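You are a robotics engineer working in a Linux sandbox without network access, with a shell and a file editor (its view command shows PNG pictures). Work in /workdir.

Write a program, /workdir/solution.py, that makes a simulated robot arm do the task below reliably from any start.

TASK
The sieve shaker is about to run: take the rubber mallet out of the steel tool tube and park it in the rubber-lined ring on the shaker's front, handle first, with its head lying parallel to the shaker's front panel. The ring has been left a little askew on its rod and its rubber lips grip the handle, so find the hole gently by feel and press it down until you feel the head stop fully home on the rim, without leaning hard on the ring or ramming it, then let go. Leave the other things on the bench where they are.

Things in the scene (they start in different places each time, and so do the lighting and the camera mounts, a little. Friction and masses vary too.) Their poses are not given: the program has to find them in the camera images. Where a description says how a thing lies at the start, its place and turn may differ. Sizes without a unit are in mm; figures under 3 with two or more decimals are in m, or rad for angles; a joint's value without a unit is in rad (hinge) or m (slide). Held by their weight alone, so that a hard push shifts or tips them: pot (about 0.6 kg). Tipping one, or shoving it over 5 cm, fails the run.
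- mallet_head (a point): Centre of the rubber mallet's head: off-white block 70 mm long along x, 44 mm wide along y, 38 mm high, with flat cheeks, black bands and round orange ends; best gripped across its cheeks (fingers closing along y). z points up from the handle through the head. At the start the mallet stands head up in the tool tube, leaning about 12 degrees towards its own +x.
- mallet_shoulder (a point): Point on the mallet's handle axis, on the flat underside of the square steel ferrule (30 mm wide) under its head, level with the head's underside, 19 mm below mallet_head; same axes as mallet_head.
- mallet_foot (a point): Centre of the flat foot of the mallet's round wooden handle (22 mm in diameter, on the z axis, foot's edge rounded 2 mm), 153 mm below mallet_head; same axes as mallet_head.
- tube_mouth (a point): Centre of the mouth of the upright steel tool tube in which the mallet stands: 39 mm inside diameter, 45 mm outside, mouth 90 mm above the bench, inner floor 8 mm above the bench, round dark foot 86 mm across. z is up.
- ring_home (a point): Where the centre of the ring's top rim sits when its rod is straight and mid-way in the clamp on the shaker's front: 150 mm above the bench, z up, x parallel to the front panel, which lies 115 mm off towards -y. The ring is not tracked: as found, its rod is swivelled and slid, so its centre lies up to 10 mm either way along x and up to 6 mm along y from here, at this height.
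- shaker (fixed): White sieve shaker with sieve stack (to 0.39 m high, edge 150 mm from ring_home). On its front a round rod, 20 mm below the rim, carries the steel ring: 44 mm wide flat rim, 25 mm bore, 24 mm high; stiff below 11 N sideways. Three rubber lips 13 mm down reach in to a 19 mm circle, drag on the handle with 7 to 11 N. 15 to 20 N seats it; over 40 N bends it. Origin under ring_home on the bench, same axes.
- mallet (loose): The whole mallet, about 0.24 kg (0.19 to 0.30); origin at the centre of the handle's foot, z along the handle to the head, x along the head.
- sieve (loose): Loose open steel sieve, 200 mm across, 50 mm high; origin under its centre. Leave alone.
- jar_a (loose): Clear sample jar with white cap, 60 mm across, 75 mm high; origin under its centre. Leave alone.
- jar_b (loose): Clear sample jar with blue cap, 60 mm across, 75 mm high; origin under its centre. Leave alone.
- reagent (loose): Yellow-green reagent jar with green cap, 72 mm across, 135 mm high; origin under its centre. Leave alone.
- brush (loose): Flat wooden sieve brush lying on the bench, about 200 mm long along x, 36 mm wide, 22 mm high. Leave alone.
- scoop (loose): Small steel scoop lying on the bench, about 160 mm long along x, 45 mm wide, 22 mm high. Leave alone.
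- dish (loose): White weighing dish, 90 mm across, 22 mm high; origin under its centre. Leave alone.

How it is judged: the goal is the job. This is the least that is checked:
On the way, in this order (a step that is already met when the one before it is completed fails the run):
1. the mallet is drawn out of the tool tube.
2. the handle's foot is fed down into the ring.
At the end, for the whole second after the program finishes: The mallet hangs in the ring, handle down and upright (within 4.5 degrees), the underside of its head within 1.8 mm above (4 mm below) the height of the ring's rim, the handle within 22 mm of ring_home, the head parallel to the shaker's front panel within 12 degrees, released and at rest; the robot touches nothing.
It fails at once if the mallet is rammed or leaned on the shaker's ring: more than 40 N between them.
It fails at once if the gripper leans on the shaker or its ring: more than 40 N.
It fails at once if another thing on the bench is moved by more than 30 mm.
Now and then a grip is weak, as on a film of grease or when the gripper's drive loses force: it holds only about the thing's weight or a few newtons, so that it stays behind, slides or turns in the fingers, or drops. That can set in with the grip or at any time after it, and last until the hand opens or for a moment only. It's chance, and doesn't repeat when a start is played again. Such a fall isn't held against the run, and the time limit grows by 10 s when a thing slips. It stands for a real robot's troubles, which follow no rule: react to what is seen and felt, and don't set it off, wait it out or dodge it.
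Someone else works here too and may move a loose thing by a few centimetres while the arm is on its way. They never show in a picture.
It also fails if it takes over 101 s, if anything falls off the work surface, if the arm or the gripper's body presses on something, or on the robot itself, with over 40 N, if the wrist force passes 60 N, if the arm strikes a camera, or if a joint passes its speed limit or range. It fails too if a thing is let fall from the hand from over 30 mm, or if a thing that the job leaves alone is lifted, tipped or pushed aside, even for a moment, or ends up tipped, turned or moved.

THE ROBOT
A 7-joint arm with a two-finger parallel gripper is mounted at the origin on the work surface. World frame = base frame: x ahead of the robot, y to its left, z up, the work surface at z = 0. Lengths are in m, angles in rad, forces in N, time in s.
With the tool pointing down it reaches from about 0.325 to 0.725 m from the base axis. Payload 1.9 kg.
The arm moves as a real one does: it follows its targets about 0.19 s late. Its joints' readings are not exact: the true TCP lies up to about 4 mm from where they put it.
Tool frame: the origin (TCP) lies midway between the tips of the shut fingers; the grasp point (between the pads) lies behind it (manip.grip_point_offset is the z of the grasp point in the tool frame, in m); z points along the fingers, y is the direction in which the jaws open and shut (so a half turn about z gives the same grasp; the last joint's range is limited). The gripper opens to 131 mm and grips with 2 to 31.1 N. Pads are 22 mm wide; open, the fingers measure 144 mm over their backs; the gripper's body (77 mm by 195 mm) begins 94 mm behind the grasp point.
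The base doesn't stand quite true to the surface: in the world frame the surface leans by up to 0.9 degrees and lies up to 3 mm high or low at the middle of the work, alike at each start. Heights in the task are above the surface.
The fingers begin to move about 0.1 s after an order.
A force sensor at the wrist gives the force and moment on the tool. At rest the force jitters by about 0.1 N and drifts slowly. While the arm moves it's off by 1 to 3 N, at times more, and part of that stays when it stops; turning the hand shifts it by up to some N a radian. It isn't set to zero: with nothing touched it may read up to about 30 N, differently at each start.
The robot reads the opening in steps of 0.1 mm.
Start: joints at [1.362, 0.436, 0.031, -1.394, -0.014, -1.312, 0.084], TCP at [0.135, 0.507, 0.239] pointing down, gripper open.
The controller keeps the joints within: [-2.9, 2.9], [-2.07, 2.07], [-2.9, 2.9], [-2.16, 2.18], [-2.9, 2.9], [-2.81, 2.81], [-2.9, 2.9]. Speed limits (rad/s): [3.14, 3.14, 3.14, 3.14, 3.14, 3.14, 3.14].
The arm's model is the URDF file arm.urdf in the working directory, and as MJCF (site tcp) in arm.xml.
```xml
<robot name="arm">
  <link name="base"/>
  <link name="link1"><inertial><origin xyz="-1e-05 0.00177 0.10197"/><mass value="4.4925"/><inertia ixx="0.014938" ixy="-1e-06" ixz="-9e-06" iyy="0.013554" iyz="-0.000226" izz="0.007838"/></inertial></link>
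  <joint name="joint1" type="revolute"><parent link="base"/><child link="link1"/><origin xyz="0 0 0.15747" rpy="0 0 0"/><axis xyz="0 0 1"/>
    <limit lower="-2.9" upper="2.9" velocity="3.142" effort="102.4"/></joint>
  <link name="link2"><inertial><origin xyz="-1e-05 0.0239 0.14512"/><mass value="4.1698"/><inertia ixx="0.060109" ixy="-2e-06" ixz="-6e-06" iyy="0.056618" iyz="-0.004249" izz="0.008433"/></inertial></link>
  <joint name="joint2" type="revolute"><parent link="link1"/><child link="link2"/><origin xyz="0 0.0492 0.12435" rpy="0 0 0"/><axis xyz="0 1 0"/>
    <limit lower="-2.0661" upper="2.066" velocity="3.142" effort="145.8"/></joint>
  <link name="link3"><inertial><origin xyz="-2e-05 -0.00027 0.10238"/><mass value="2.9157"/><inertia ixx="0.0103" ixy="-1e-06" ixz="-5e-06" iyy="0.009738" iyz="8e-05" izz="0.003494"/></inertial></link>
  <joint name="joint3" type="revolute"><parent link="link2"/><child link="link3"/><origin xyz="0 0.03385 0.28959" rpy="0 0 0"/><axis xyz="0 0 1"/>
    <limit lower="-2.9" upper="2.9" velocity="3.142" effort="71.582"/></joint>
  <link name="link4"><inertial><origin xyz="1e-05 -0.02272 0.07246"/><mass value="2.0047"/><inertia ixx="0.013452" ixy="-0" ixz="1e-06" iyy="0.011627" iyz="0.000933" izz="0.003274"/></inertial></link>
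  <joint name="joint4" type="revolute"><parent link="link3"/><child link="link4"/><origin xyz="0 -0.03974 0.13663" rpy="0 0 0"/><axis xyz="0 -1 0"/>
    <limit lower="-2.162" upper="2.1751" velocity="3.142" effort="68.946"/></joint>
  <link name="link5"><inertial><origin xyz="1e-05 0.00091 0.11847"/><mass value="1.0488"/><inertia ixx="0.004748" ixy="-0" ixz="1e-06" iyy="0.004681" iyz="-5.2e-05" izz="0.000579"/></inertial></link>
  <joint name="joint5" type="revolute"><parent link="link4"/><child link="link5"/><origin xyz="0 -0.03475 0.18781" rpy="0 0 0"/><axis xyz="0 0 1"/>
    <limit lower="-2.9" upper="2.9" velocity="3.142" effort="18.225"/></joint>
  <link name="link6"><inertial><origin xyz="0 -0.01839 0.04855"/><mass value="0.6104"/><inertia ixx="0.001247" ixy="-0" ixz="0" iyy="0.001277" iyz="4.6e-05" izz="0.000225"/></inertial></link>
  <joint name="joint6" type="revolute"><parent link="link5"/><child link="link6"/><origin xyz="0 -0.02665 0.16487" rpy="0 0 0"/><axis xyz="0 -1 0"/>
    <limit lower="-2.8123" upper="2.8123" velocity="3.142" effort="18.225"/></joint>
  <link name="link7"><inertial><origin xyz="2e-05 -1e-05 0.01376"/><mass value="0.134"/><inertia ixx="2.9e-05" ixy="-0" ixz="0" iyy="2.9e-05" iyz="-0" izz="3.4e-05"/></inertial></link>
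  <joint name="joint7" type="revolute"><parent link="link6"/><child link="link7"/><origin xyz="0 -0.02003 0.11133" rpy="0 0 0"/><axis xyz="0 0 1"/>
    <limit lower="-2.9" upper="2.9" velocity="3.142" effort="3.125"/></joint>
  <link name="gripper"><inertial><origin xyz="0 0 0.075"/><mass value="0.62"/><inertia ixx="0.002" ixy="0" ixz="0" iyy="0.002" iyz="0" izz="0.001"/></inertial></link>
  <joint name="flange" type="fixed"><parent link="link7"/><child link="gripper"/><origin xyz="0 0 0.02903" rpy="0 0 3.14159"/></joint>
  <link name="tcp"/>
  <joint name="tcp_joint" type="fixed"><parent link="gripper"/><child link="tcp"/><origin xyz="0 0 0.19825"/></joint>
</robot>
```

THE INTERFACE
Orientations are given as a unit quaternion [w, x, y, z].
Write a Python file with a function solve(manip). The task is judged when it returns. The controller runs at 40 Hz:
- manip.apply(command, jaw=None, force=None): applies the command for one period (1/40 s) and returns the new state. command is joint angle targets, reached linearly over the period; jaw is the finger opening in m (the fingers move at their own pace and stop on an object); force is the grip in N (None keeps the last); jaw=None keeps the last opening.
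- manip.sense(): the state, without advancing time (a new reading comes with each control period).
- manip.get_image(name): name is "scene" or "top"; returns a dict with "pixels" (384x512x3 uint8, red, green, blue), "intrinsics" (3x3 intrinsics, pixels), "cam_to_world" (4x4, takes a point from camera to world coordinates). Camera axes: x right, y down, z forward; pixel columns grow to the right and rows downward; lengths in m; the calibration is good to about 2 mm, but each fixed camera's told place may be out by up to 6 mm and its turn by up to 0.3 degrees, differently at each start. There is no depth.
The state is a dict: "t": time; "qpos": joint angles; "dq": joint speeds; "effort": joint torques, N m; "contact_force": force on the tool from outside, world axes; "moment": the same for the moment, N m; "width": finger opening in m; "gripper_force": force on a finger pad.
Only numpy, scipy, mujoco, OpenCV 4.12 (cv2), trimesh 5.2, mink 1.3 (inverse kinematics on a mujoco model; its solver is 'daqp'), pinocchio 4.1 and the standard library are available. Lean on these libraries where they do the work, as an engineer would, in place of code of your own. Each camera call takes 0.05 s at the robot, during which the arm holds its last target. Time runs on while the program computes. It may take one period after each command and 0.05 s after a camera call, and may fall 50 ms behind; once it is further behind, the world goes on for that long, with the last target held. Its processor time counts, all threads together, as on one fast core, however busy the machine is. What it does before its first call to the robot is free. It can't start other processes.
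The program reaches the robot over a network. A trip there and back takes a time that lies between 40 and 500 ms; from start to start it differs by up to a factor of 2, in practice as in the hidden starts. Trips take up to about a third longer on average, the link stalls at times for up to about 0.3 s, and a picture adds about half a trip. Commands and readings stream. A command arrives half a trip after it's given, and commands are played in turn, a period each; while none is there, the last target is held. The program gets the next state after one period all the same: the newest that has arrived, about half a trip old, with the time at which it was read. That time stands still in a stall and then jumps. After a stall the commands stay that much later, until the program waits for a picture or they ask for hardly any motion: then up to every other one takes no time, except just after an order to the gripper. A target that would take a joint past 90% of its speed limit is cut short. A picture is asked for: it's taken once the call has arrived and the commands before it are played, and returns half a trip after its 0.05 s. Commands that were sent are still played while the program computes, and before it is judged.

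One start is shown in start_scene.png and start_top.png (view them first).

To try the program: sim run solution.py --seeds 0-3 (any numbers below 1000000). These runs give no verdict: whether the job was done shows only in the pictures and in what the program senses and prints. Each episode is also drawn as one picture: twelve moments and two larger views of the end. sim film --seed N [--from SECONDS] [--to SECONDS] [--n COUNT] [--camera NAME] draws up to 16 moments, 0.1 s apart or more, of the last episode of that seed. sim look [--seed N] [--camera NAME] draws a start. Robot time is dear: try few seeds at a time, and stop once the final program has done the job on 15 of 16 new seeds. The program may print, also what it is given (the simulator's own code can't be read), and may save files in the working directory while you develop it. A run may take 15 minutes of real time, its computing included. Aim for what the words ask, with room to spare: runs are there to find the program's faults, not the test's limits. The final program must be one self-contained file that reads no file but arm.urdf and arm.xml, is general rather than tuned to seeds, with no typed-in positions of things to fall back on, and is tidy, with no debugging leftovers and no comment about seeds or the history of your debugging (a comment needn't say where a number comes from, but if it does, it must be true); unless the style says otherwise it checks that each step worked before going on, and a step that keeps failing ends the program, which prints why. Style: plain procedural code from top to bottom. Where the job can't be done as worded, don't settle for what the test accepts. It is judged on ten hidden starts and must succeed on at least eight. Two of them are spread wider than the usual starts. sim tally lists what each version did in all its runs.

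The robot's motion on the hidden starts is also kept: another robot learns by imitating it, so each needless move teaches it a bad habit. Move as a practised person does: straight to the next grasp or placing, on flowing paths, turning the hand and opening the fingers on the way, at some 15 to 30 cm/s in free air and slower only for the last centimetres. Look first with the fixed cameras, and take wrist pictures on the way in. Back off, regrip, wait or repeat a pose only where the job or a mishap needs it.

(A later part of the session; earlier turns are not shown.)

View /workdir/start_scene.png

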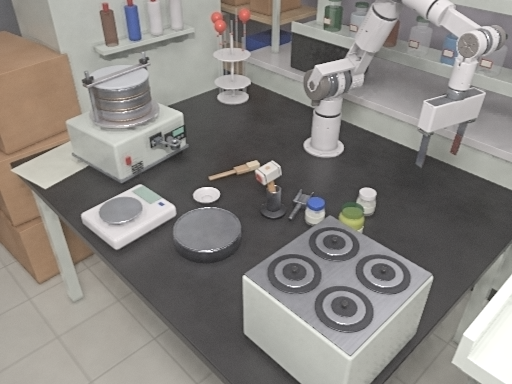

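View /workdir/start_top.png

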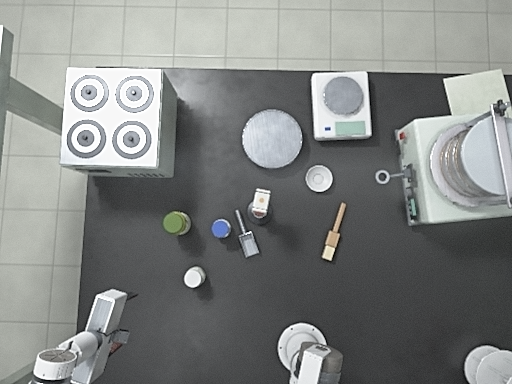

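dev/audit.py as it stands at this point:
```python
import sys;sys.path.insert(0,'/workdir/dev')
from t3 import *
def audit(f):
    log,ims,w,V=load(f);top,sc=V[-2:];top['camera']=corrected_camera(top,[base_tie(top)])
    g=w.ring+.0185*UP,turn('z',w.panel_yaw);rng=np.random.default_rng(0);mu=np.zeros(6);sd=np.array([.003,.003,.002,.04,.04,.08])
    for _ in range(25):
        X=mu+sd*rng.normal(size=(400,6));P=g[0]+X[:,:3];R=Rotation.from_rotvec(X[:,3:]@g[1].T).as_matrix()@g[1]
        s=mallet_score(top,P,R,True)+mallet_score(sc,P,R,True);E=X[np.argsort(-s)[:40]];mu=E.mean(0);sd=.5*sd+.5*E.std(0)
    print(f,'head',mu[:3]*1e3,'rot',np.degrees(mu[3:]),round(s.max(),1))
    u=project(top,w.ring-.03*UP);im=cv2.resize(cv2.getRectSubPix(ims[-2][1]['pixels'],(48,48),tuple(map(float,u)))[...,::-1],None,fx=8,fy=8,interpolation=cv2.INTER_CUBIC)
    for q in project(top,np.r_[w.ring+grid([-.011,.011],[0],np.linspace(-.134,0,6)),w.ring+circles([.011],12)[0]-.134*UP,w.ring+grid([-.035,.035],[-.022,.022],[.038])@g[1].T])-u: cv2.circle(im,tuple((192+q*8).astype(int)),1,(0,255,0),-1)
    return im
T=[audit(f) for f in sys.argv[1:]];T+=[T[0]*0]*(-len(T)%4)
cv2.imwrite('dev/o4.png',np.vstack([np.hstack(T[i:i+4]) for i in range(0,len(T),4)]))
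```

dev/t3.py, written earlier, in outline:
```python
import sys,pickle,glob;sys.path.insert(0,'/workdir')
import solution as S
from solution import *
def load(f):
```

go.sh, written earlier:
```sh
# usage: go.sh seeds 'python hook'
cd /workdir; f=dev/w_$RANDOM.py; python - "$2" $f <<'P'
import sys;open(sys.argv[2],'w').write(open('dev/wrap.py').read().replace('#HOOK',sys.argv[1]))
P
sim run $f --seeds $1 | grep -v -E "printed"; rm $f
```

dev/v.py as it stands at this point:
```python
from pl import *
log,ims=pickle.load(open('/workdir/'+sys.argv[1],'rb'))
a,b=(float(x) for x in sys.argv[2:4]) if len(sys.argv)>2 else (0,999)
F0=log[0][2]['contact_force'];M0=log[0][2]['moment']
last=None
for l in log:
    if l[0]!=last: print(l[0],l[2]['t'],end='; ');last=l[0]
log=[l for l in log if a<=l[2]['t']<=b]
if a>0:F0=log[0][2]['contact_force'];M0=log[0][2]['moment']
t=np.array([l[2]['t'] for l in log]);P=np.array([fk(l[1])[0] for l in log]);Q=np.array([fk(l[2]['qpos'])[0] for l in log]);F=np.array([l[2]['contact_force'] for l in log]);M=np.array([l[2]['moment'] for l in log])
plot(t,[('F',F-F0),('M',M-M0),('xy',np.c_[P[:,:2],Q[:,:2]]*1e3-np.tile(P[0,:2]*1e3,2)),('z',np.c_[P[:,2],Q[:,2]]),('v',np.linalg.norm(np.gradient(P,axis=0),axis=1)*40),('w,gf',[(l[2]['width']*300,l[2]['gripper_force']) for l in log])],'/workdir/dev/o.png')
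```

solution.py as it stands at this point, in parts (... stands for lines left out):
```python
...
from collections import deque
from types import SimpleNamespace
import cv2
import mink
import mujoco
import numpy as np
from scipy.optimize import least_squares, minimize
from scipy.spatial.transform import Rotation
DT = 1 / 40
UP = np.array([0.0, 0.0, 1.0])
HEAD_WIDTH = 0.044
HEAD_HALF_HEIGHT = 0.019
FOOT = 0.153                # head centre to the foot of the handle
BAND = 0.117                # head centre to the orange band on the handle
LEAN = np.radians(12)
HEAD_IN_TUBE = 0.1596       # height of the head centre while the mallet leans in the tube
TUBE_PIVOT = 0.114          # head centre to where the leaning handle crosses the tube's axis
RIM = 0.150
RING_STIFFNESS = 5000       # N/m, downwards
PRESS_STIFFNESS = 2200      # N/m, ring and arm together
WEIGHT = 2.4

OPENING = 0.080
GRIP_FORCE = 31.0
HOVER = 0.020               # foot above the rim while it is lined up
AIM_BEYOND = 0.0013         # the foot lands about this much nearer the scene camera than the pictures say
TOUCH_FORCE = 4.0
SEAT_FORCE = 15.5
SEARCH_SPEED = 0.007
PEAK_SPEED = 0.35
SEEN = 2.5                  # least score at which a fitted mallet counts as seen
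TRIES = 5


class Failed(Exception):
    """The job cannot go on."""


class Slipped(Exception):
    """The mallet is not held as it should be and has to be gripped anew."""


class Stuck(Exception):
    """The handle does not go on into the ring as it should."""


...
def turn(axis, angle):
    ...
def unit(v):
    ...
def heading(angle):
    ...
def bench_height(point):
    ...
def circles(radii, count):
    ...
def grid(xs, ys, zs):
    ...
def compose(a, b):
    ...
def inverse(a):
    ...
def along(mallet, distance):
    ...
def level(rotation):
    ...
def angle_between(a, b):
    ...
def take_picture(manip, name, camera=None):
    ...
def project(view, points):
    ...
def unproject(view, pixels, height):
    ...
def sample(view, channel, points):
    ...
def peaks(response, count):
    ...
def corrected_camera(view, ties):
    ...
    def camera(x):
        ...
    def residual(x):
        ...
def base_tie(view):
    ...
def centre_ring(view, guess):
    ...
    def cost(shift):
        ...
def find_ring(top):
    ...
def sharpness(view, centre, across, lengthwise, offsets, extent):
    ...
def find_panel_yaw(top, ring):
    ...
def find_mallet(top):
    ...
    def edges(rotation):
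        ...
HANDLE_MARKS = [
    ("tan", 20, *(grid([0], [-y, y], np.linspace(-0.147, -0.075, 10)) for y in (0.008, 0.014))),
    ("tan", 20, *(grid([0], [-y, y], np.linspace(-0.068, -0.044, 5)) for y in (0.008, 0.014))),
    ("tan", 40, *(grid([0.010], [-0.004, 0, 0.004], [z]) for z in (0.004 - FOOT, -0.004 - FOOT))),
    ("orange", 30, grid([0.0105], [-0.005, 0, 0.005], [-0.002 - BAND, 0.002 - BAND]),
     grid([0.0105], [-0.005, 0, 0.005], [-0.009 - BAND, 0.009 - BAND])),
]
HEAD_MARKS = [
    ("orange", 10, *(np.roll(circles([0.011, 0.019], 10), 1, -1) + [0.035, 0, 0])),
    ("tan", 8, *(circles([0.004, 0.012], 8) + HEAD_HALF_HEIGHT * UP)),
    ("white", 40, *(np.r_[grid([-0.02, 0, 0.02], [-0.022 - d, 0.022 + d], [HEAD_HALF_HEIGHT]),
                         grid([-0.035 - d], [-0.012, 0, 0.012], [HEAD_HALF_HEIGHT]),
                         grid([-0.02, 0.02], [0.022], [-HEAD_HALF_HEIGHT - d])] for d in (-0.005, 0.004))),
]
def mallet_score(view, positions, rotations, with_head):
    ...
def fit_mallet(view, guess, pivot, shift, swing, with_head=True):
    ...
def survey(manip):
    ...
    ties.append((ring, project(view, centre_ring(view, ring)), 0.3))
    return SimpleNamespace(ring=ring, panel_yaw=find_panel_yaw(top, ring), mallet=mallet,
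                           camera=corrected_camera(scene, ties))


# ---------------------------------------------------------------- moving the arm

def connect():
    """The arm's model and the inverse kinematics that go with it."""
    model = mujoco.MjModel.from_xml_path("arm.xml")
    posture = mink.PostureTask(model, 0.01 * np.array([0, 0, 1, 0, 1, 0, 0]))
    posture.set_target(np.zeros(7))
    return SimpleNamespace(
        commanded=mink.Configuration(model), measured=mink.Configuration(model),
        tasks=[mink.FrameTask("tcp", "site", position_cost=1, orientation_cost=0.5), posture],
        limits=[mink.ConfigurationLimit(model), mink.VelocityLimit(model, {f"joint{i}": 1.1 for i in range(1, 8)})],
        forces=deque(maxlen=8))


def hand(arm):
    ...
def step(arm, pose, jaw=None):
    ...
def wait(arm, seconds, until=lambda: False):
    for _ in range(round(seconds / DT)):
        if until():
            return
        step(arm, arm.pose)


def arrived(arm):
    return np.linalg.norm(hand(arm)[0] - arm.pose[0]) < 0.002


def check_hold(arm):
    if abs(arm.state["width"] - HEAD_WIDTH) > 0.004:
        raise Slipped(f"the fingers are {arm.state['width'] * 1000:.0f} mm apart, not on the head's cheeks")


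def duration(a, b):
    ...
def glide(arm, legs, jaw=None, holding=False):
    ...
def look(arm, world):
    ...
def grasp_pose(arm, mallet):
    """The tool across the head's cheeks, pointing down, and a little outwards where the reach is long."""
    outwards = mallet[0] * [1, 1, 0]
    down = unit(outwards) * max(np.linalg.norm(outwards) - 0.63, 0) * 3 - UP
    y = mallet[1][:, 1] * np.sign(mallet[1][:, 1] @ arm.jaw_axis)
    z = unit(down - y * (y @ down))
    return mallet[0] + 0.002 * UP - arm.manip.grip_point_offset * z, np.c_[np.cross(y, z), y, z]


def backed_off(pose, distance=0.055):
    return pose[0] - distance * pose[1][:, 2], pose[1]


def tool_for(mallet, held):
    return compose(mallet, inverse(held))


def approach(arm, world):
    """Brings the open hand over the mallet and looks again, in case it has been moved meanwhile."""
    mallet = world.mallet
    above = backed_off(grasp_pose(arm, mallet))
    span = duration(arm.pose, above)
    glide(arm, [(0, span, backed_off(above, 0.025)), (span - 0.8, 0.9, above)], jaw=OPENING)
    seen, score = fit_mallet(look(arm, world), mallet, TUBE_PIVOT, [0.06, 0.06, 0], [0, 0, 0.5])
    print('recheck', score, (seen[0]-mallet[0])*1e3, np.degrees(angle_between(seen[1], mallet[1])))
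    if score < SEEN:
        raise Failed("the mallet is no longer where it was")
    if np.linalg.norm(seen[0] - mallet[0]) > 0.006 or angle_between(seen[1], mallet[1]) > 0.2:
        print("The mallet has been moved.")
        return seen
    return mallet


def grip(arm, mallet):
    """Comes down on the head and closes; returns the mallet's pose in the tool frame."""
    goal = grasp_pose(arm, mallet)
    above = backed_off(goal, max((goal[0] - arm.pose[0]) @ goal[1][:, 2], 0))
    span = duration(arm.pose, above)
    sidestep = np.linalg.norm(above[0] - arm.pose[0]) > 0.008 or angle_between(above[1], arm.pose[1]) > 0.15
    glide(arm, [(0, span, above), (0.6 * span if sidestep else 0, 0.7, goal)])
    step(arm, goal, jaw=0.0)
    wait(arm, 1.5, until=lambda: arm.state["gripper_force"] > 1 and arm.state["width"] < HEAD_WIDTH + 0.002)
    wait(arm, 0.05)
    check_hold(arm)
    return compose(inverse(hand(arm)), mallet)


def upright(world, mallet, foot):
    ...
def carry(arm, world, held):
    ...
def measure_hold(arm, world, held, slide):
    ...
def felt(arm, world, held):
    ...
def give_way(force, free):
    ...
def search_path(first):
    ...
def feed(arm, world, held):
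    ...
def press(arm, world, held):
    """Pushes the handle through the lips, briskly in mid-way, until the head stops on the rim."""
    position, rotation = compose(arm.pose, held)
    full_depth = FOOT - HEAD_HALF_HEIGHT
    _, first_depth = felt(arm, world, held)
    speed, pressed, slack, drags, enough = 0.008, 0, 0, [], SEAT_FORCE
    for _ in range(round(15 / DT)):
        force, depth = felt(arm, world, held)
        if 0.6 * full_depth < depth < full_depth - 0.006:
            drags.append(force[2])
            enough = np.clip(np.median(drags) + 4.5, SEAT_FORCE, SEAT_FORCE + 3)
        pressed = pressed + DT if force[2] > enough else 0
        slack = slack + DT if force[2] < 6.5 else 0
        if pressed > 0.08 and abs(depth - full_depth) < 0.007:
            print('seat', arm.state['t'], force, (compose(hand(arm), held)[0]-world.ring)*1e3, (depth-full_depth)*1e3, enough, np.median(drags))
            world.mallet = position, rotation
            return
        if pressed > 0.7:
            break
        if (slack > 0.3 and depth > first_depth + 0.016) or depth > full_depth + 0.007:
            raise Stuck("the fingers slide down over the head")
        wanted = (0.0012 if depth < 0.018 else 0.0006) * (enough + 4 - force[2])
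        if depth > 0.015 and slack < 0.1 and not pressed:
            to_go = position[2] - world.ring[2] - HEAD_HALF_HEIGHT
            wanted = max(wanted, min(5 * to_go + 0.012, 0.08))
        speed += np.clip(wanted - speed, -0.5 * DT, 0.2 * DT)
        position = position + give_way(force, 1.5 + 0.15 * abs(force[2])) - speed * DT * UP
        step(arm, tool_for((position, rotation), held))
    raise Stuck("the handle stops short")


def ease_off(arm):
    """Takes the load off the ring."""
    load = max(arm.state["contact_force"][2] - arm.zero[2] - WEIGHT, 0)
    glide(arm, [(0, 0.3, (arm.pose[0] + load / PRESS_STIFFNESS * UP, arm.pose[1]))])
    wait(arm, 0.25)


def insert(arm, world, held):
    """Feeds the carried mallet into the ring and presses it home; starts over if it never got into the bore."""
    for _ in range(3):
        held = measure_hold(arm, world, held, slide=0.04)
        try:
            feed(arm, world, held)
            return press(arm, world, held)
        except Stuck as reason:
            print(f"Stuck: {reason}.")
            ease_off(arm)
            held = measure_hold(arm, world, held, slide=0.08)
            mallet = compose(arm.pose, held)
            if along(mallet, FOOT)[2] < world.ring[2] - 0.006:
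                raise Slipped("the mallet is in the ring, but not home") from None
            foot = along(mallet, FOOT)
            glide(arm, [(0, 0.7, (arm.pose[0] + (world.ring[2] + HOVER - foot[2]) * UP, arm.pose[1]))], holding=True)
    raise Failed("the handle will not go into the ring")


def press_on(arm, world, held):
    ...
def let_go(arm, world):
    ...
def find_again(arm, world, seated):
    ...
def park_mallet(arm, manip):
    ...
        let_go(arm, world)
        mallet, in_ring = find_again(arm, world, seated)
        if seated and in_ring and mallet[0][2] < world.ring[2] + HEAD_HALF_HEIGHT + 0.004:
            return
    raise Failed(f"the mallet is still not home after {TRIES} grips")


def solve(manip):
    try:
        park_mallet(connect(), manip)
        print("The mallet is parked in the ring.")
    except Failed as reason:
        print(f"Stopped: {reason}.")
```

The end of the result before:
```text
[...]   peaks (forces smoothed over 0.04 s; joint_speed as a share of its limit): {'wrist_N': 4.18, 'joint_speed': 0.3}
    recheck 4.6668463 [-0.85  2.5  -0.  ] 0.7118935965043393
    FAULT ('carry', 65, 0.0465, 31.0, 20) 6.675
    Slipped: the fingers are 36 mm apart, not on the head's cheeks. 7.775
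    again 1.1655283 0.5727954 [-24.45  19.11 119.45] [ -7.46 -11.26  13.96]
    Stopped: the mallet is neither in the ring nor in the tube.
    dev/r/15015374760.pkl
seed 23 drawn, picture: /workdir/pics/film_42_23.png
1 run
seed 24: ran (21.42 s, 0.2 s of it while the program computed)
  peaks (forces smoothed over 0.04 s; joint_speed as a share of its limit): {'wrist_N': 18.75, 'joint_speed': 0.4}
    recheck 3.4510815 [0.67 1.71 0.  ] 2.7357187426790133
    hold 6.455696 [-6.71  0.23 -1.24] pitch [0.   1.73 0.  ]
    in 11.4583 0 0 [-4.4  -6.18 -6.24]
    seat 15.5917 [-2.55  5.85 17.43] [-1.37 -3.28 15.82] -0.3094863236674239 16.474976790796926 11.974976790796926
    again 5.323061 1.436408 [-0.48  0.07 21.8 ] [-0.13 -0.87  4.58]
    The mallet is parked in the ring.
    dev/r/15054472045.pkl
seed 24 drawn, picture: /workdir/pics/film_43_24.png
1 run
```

```bash
cd /workdir; python dev/audit.py dev/r/14988475619.pkl dev/r/15054472045.pkl dev/r/14904066018.pkl; cd dev; python v.py dev/r/14988475619.pkl 11 35; cat > z.py <<'E'
import sys;sys.path.insert(0,'/workdir/dev')
from t3 import *
log,ims,w,V=load('/workdir/'+sys.argv[1]);T=[]
for n,im,s in ims[1:]:
    if n=='top':continue
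    v=V[0];u=project(v,w.ring+.04*UP);a=cv2.resize(cv2.getRectSubPix(im['pixels'],(56,96),tuple(map(float,u)))[...,::-1],None,fx=5,fy=5,interpolation=cv2.INTER_CUBIC)
    for q in project(v,w.ring+circles([.022],12)[0])-u: cv2.circle(a,tuple((np.array([140,240])+q*5).astype(int)),1,(0,255,0),-1)
    cv2.putText(a,'%.1f'%s['t'],(3,15),0,.5,(0,255,255));T.append(a)
T+=[T[0]*0]*(-len(T)%5);cv2.imwrite('/workdir/dev/o2.png',np.vstack([np.hstack(T[i:i+5]) for i in range(0,len(T),5)]))
E
python z.py dev/r/14988475619.pkl
```

View /workdir/dev/o.png

View /workdir/dev/o2.png

View /workdir/pics/film_42_23.png

```text
dev/r/14988475619.pkl head [ 0.1 -9.6  0.8] rot [ 0.5 -0.2  5.8] 11.6
dev/r/15054472045.pkl head [-0.5  1.1  1.9] rot [-2.1 -1.4  3.4] 10.8
dev/r/14904066018.pkl head [-1.8  1.6  1.6] rot [-0.1 -3.6  3.6] 11.6
approach 0.5917; grip 3.8083; carry 5.0333; measure_hold 8.3833; feed 8.925; press 11.2167; ease_off 12.35; measure_hold 12.9; let_go 13.4; grip 14.575; let_go 16.1583; grip 17.5417; press_on 19.1667; press 19.7667; ease_off 23.05; let_go 23.5917; grip 25.0417; press_on 26.275; press 26.875; ease_off 27.7917; let_go 28.35; grip 29.5333; press_on 31.1583; press 31.7583; ease_off 32.7583; let_go 33.3083;
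```

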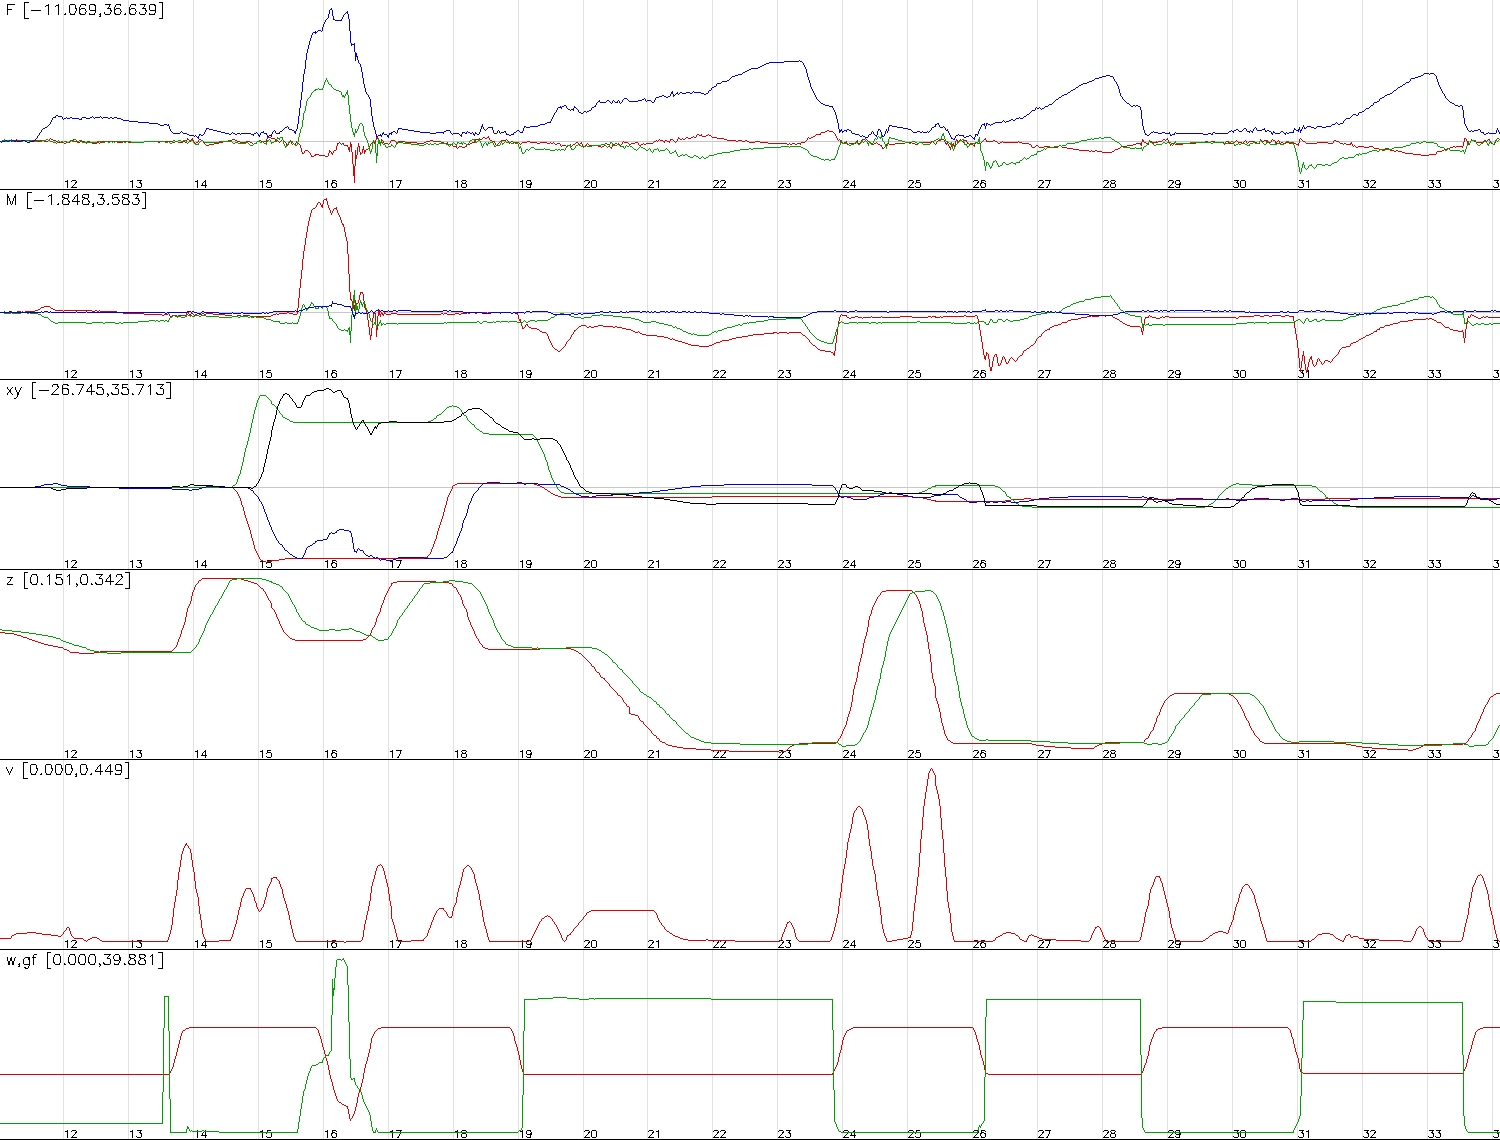

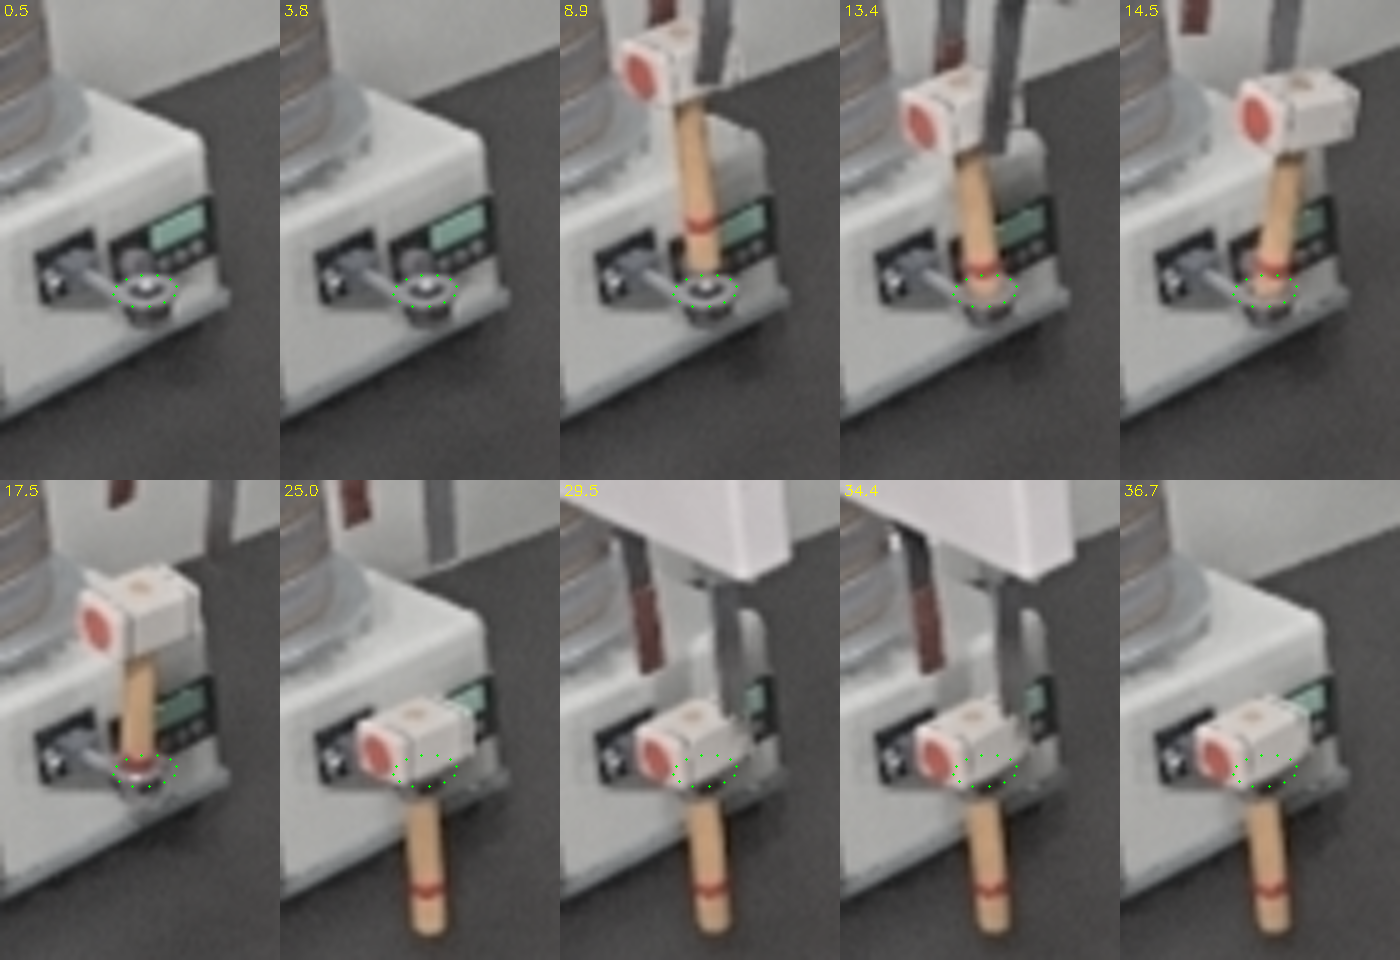

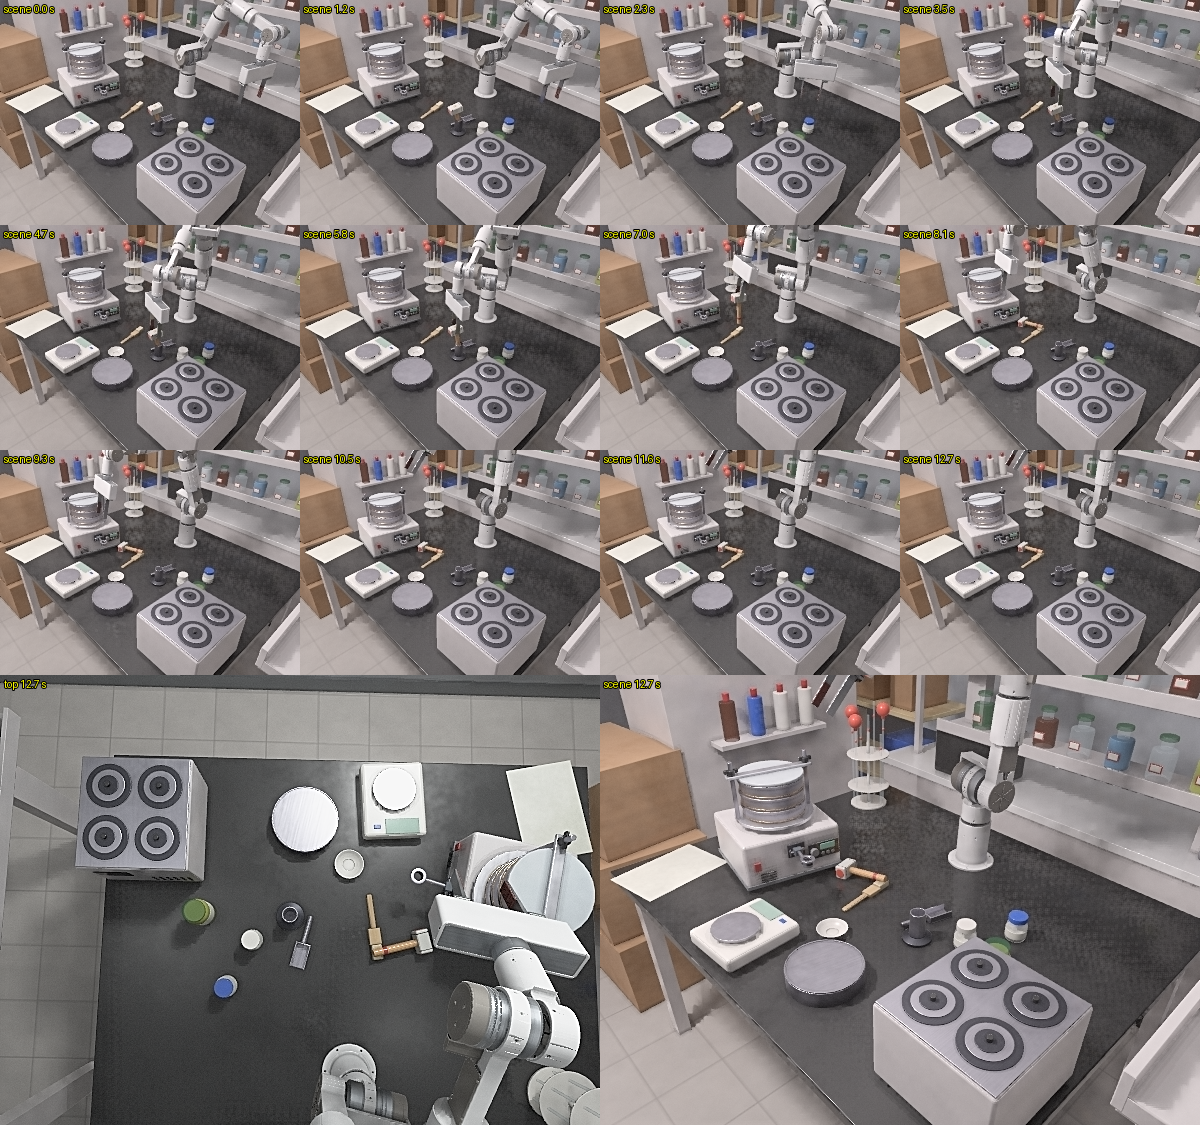

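```bash
cd /workdir; python - <<'E'
import re
s=open('solution.py').read()
def rep(a,b):
    global s
    assert s.count(a)==1,(s.count(a),a);s=s.replace(a,b)
s=re.sub(r"\n *(if inside==.006: )?print\('(recheck|hold|rim|in|seat|again)'.*","",s)
rep('''def arrived(arm):
    return np.linalg.norm(hand(arm)[0] - arm.pose[0]) < 0.002


''','')
rep('SEAT_FORCE = 15.5','SEAT_FORCE = 15.0')
rep('np.median(drags) + 4.5','np.median(drags) + 4')
rep('SEEN = 2.5','SEEN = 2.2')
rep('OPENING = 0.080\n','OPENING = 0.080\nWIDE_OPENING = 0.120        # for a mallet whose place is less certain after a slip\nLOOSE_OPENING = 0.062       # frees the head but keeps it from tipping sideways\n')
rep('''    y = mallet[1][:, 1] * np.sign(mallet[1][:, 1] @ arm.jaw_axis)
''','''    swing = np.arctan2(outwards[1], outwards[0]) - np.arctan2(arm.pose[0][1], arm.pose[0][0])
    y = mallet[1][:, 1] * np.sign(mallet[1][:, 1] @ turn("z", swing) @ arm.pose[1][:, 1])
''')
rep('''def backed_off(pose, distance=0.055):
    return pose[0] - distance * pose[1][:, 2], pose[1]
''','''def backed_off(pose, distance):
    return pose[0] - distance * pose[1][:, 2], pose[1]


def lift(arm, height, holding=False):
    goal = arm.pose[0] + height * UP, arm.pose[1]
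    glide(arm, [(0, duration(arm.pose, goal), goal)], holding=holding)
''')
rep('backed_off(grasp_pose(arm, mallet))','backed_off(grasp_pose(arm, mallet), CLEARANCE)')
rep('HOVER = 0.020 ','CLEARANCE = 0.055           # hand above its place on the head when it is clear of it\nHOVER = 0.020 ')
rep('''    glide(arm, [(0, span, above), (0.6 * span if sidestep else 0, 0.7, goal)])
''','''    glide(arm, [(0, span, above), (0.7 * span if sidestep else 0, duration(above, goal) + 0.1, goal)])
''')
rep('''    wait(arm, 0.05)
    check_hold(arm)
''','''    wait(arm, 0.2, until=lambda: arm.state["gripper_force"] > GRIP_FORCE / 2)
    check_hold(arm)
    if arm.state["gripper_force"] < GRIP_FORCE / 2:
        raise Slipped("the fingers closed with too little force")
''')
a=s.index('def insert(')
s=s[:a]+'''def regrip(arm, world):
    """Takes a fresh hold of a mallet that stands in the ring, keeping its head between the fingers."""
    mallet = world.mallet
    step(arm, arm.pose, jaw=LOOSE_OPENING)
    wait(arm, 0.1)
    lift(arm, grasp_pose(arm, mallet)[0][2] - arm.pose[0][2])
    above_lips = mallet[0][2] - world.ring[2] + LIPS
    tipped, score = fit_mallet(look(arm, world), mallet, above_lips, [0, 0, 0.006], [0, 0.4, 0])
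    if score < SEEN:
        raise Slipped("the mallet is no longer between the fingers")
    return grip(arm, tipped)


def straighten(arm, world, held):
    """Stands the mallet upright about the place where the ring holds it."""
    mallet = compose(arm.pose, held)
    above_lips = min((mallet[0][2] - world.ring[2] + LIPS) / mallet[1][2, 2], FOOT)
    foot = along(mallet, above_lips) - (FOOT - above_lips) * UP
    goal = tool_for(upright(world, mallet, foot), held)
    glide(arm, [(0, duration(arm.pose, goal), goal)], holding=True)


def insert(arm, world, held, in_ring):
    """Gets the held mallet into the ring and home, with a fresh grip or a fresh start if it sticks."""
    for _ in range(TRIES):
        held = measure_hold(arm, world, held, slide=0.04)
        try:
            if in_ring:
                straighten(arm, world, held)
            else:
                feed(arm, world, held)
            press(arm, world, held)
            ease_off(arm)
            return
        except Stuck as reason:
            print(f"Stuck: {reason}.")
        ease_off(arm)
        held = measure_hold(arm, world, held, slide=0.09)
        depth = world.ring[2] - along(world.mallet, FOOT)[2]
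        in_ring = depth > 0.006
        if in_ring:
            held = regrip(arm, world)
        else:
            lift(arm, HOVER + depth, holding=True)
    raise Failed(f"the handle is still not home after {TRIES} tries")


def let_go(arm, world, opening):
    """Opens the hand and lifts it clear of the head."""
    step(arm, arm.pose, jaw=opening)
    wait(arm, 0.2 if arm.state["width"] > HEAD_WIDTH - 0.004 else 0.5)
    height = world.mallet[0][2] + CLEARANCE - arm.pose[0][2]
    if height > 0:
        lift(arm, height)


def is_home(arm, world):
    """Whether the mallet is seen hanging on the rim."""
    home = world.ring + HEAD_HALF_HEIGHT * UP, turn("z", world.panel_yaw)
    seen, score = fit_mallet(look(arm, world), home, HEAD_HALF_HEIGHT + LIPS, [0, 0, 0.04], [0.04, 0.04, 0.1])
    return score > SEEN and abs(seen[0][2] - home[0][2]) < 0.007


def find_again(arm, world):
    """The pose of a mallet that got away, and whether it is in the ring rather than in the tube."""
    wait(arm, 0.4)
    view = look(arm, world)
    hanging = world.ring + 0.085 * UP, turn("z", world.panel_yaw)
    in_ring = fit_mallet(view, hanging, 0.085 + LIPS, [0, 0, 0.075], [0.4, 0.4, 0.5])
    standing = world.tube[0] + TUBE_PIVOT * UP, world.tube[1]
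    in_tube = fit_mallet(view, standing, TUBE_PIVOT, [0.008, 0.008, 0], [0.25, 0.25, 0.6])
    mallet, score = max(in_ring, in_tube, key=lambda fit: fit[1])
    if score < SEEN:
        raise Failed("the mallet is neither in the ring nor in the tube; it has probably fallen on the bench")
    return mallet, in_ring[1] > in_tube[1]


def park_mallet(manip):
    arm = load_arm(manip)
    world = survey(manip)
    arm.state = manip.sense()
    arm.commanded.update(arm.state["qpos"])
    arm.pose = hand(arm)
    arm.zero = arm.state["contact_force"] - WEIGHT * UP

    world.mallet, in_ring = approach(arm, world), False
    world.tube = along(world.mallet, TUBE_PIVOT), level(world.mallet[1])
    for _ in range(TRIES):
        try:
            held = grip(arm, world.mallet)
            if not in_ring:
                carry(arm, world, held)
            insert(arm, world, held, in_ring)
            let_go(arm, world, OPENING)
            if is_home(arm, world):
                return
            print("The mallet is not seen on the rim.")
        except Slipped as reason:
            print(f"Slipped: {reason}.")
            let_go(arm, world, WIDE_OPENING)
        world.mallet, in_ring = find_again(arm, world)
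    raise Failed(f"the mallet is still not home after {TRIES} grips")


def solve(manip):
    try:
        park_mallet(manip)
        print("The mallet is parked in the ring.")
    except Failed as reason:
        print(f"Stopped: {reason}.")
'''
rep('def connect():','def load_arm(manip):')
rep('''        commanded=mink''','''        manip=manip, commanded=mink''')
rep('RIM = 0.150\n','RIM = 0.150                 # above the bench\nLIPS = 0.013                # below the rim\n')
rep('''    """The mallet is not held as it should be and has to be gripped anew."""''','''    """The mallet is out of the hand's hold and has to be found and gripped anew."""''')
open('solution.py','w').write(s)
s=open('dev/wrap.py').read()
s=s.replace('def solve(manip):','''def spy(name,show):
    f=S[name]
    def g(*a,**k):
        r=f(*a,**k);print('.',name,show(r,*a));return r
    S[name]=g
Rv=lambda a,b:np.degrees(S['Rotation'].from_matrix(a.T@b).as_rotvec())
head=lambda arm,w,held:(S['compose'](S['hand'](arm),held)[0]-w.ring)*1e3
spy('fit_mallet',lambda r,v,g,*a:('%.1f'%r[1],(r[0][0]-g[0])*1e3,Rv(g[1],r[0][1])))
spy('feed',lambda r,arm,w,held:(arm.state['t'],head(arm,w,held)))
spy('press',lambda r,arm,w,held:(arm.state['t'],head(arm,w,held),arm.state['contact_force']-arm.zero))
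def solve(manip):''')
open('dev/wrap.py','w').write(s)
E
sed -i 's/grep -v -E "printed"/grep -v -E "printed|drawn" | sed "s,array,,g"/' dev/go.sh
cat > dev/mv.txt <<'E'
_sv=S['survey']
def sv(m):
    w=_sv(m);w.mallet=(w.mallet[0]+np.array([.03,-.018,0]),S['turn']('z',.25)@w.mallet[1]);return w
S['survey']=sv
E
cat > dev/lat.txt <<'E'
_mh=S['measure_hold']
def mh(arm,w,held,slide):
    h=_mh(arm,w,held,slide);return h[0]+arm.pose[1].T@np.array([.006,-.004,0]),h[1]
S['measure_hold']=mh
E
bash dev/go.sh 22 "FAULT=('carry',45,0.,2.)"; bash dev/go.sh 25 "FAULT=('press',60,0.,2.)"; bash dev/go.sh 26-27 "$(cat dev/mv.txt dev/lat.txt)"
```

```text
seed 22: ran (32.53 s, 0.32 s of it while the program computed)
  peaks (forces smoothed over 0.04 s; joint_speed as a share of its limit): {'wrist_N': 17.31, 'joint_speed': 0.53}
    . fit_mallet ('5.7', ([-2.39,  2.39,  0.  ]), ([0., 0., 0.]))
    . fit_mallet ('5.7', ([-0.58,  1.66,  0.  ]), ([-0.55,  0.  ,  2.6 ]))
    FAULT ('carry', 45, 0.0, 2.0) 6.0583
    . fit_mallet ('6.7', ([ 0.01,  0.  , -0.47]), ([0. , 0.9, 0. ]))
    . fit_mallet ('3.4', ([-2.05, -0.13,  0.14]), ([ 0.  , -1.15, -0.  ]))
    . feed (11.2333, ([ -0.74,  -1.15, 146.88]))
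    Stuck: the fingers slide down over the head.
    . fit_mallet ('5.9', ([ 2.82,  0.17, 15.34]), ([ 0.  ,  1.07, -0.  ]))
    . fit_mallet ('2.9', ([-0.11, -0.01,  3.87]), ([-0.  , -0.44,  0.  ]))
    . fit_mallet ('5.5', ([-16.69,  -1.02,  -6.73]), ([-0.  , -6.41,  0.  ]))
    . fit_mallet ('3.0', ([-25.5 ,  -1.55,   2.52]), ([ 0.  , -7.51,  0.01]))
    . fit_mallet ('3.0', ([-9.19, -0.56, -4.  ]), ([ 0.  , -2.86,  0.  ]))
    Slipped: the fingers are 35 mm apart, not on the head's cheeks.
    . fit_mallet ('5.5', ([-58.03, -41.77,  37.67]), ([ 15.73, -22.92,  -4.34]))
    . fit_mallet ('0.6', ([-36.1 ,  26.27,  -8.83]), ([-14.32, -13.37, -14.84]))
    . fit_mallet ('4.9', ([8.41, 0.35, 5.11]), ([-0.46,  4.12, -1.1 ]))
    . fit_mallet ('3.5', ([-4.3 , -0.08, -1.62]), ([ 0.23, -2.47,  0.68]))
    . press (27.1667, ([-1.35, -1.75, 18.92]), ([-0.61,  5.01, 18.75]))
    . fit_mallet ('5.7', ([-0.91, -0.58,  1.37]), ([ 0.95, -1.59, -4.15]))
    The mallet is parked in the ring.
    dev/r/15330005983.pkl
1 run
seed 25: ran (32.95 s, 0.08 s of it while the program computed)
  peaks (forces smoothed over 0.04 s; joint_speed as a share of its limit): {'wrist_N': 15.63, 'joint_speed': 0.38}
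    . fit_mallet ('5.2', ([ 0.25, -1.1 ,  0.  ]), ([0., 0., 0.]))
    . fit_mallet ('4.6', ([0.82, 0.88, 0.  ]), ([-0.05,  0.  ,  0.21]))
    . fit_mallet ('6.9', ([-4.59, -0.65, -2.42]), ([-0.  , -0.57, -0.  ]))
    . fit_mallet ('3.1', ([3.15, 0.44, 1.63]), ([0.  , 1.18, 0.  ]))
    . feed (13.7833, ([ -4.71,  -7.13, 148.26]))
    FAULT ('press', 60, 0.0, 2.0) 15.2583
    Stuck: the fingers slide down over the head.
    . fit_mallet ('5.6', ([-5.42, -0.76, 83.12]), ([-0.  , -5.29,  0.  ]))
    . fit_mallet ('2.2', ([ 4.17,  0.59, -1.99]), ([-0.  ,  2.86, -0.  ]))
    . fit_mallet ('6.3', ([-5.54, -0.78,  3.54]), ([ 0.  , -2.99,  0.  ]))
    . fit_mallet ('6.1', ([-0.87, -0.12, -0.96]), ([ 0.  , -0.13,  0.  ]))
    . fit_mallet ('2.4', ([ 2.31,  0.32, -1.08]), ([-0.  ,  2.05, -0.  ]))
    . press (27.3417, ([-1.  , -3.08, 13.93]), ([-1.82,  2.78, 16.12]))
    . fit_mallet ('7.1', ([-0.99,  0.43,  2.05]), ([-0.98, -1.54,  2.49]))
    The mallet is parked in the ring.
    dev/r/15387221718.pkl
1 run
seed 26: ran (36.5 s, 0.12 s of it while the program computed)
  peaks (forces smoothed over 0.04 s; joint_speed as a share of its limit): {'wrist_N': 23.63, 'joint_speed': 0.36}
    . fit_mallet ('4.3', ([4.38, 9.87, 0.  ]), ([0., 0., 0.]))
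    . fit_mallet ('3.1', ([-28.5 ,  22.07,   0.  ]), ([  2.31,   0.  , -10.89]))
    The mallet has been moved.
    . fit_mallet ('4.8', ([-2.05, -0.16, -1.32]), ([0. , 2.2, 0. ]))
    . fit_mallet ('2.3', ([-1.98, -0.16, -0.78]), ([ 0.  , -0.39, -0.  ]))
    . feed (26.5917, ([  7.24,  -3.09, 149.52]))
    Stuck: the handle stops short.
    . fit_mallet ('4.7', ([4.18, 0.33, 4.35]), ([0.  , 3.78, 0.02]))
    . fit_mallet ('2.4', ([-0.69, -0.05, -0.83]), ([ 0.  , -0.41, -0.  ]))
    . fit_mallet ('1.8', ([-26.19,  -2.06,   3.54]), ([ 0.  , -9.19, -0.04]))
    Slipped: the mallet is no longer between the fingers.
    . fit_mallet ('1.6', ([38.03, 67.46, 34.85]), ([-20.22,  22.92,  28.65]))
    . fit_mallet ('0.7', ([34.86,  8.9 , -5.78]), ([-13.49,  13.42, -14.99]))
    Stopped: the mallet is neither in the ring nor in the tube; it has probably fallen on the bench.
    dev/r/15437560655.pkl
seed 27: ran (38.95 s, 0.12 s of it while the program computed)
  peaks (forces smoothed over 0.04 s; joint_speed as a share of its limit): {'wrist_N': 15.83, 'joint_speed': 0.34}
    . fit_mallet ('4.4', ([-1.44,  0.83,  0.  ]), ([0., 0., 0.]))
    . fit_mallet ('4.0', ([-28.89,  19.29,   0.  ]), ([  2.44,   0.  , -11.46]))
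    The mallet has been moved.
    . fit_mallet ('6.7', ([-0.6 ,  0.06, -0.12]), ([-0. ,  0.6,  0. ]))
    . fit_mallet ('3.4', ([ 1.84, -0.19, -0.09]), ([-0.  ,  0.89,  0.  ]))
    . feed (23.725, ([  6.8 ,  -4.18, 149.92]))
    Stuck: the fingers slide down over the head.
    . fit_mallet ('5.7', ([-10.92,   1.15,  -2.49]), ([-0.  , -1.37, -0.  ]))
    . fit_mallet ('2.6', ([ 1.31, -0.14, -1.79]), ([0.  , 0.83, 0.  ]))
    . fit_mallet ('5.8', ([-5.82,  0.61,  3.1 ]), ([-0.  , -2.41, -0.  ]))
    . fit_mallet ('5.8', ([-0.91,  0.1 , -0.96]), ([-0.  , -1.14, -0.  ]))
    . fit_mallet ('2.6', ([ 1.53, -0.16,  1.24]), ([0.  , 1.09, 0.  ]))
    . press (33.625, ([ 8.64, -4.46, 16.93]), ([-2.75,  1.92, 15.86]))
    . fit_mallet ('6.0', ([ 0.03,  0.84, -0.02]), ([-1.5 , -0.07,  2.63]))
    The mallet is parked in the ring.
    dev/r/15443953947.pkl
2 run
```

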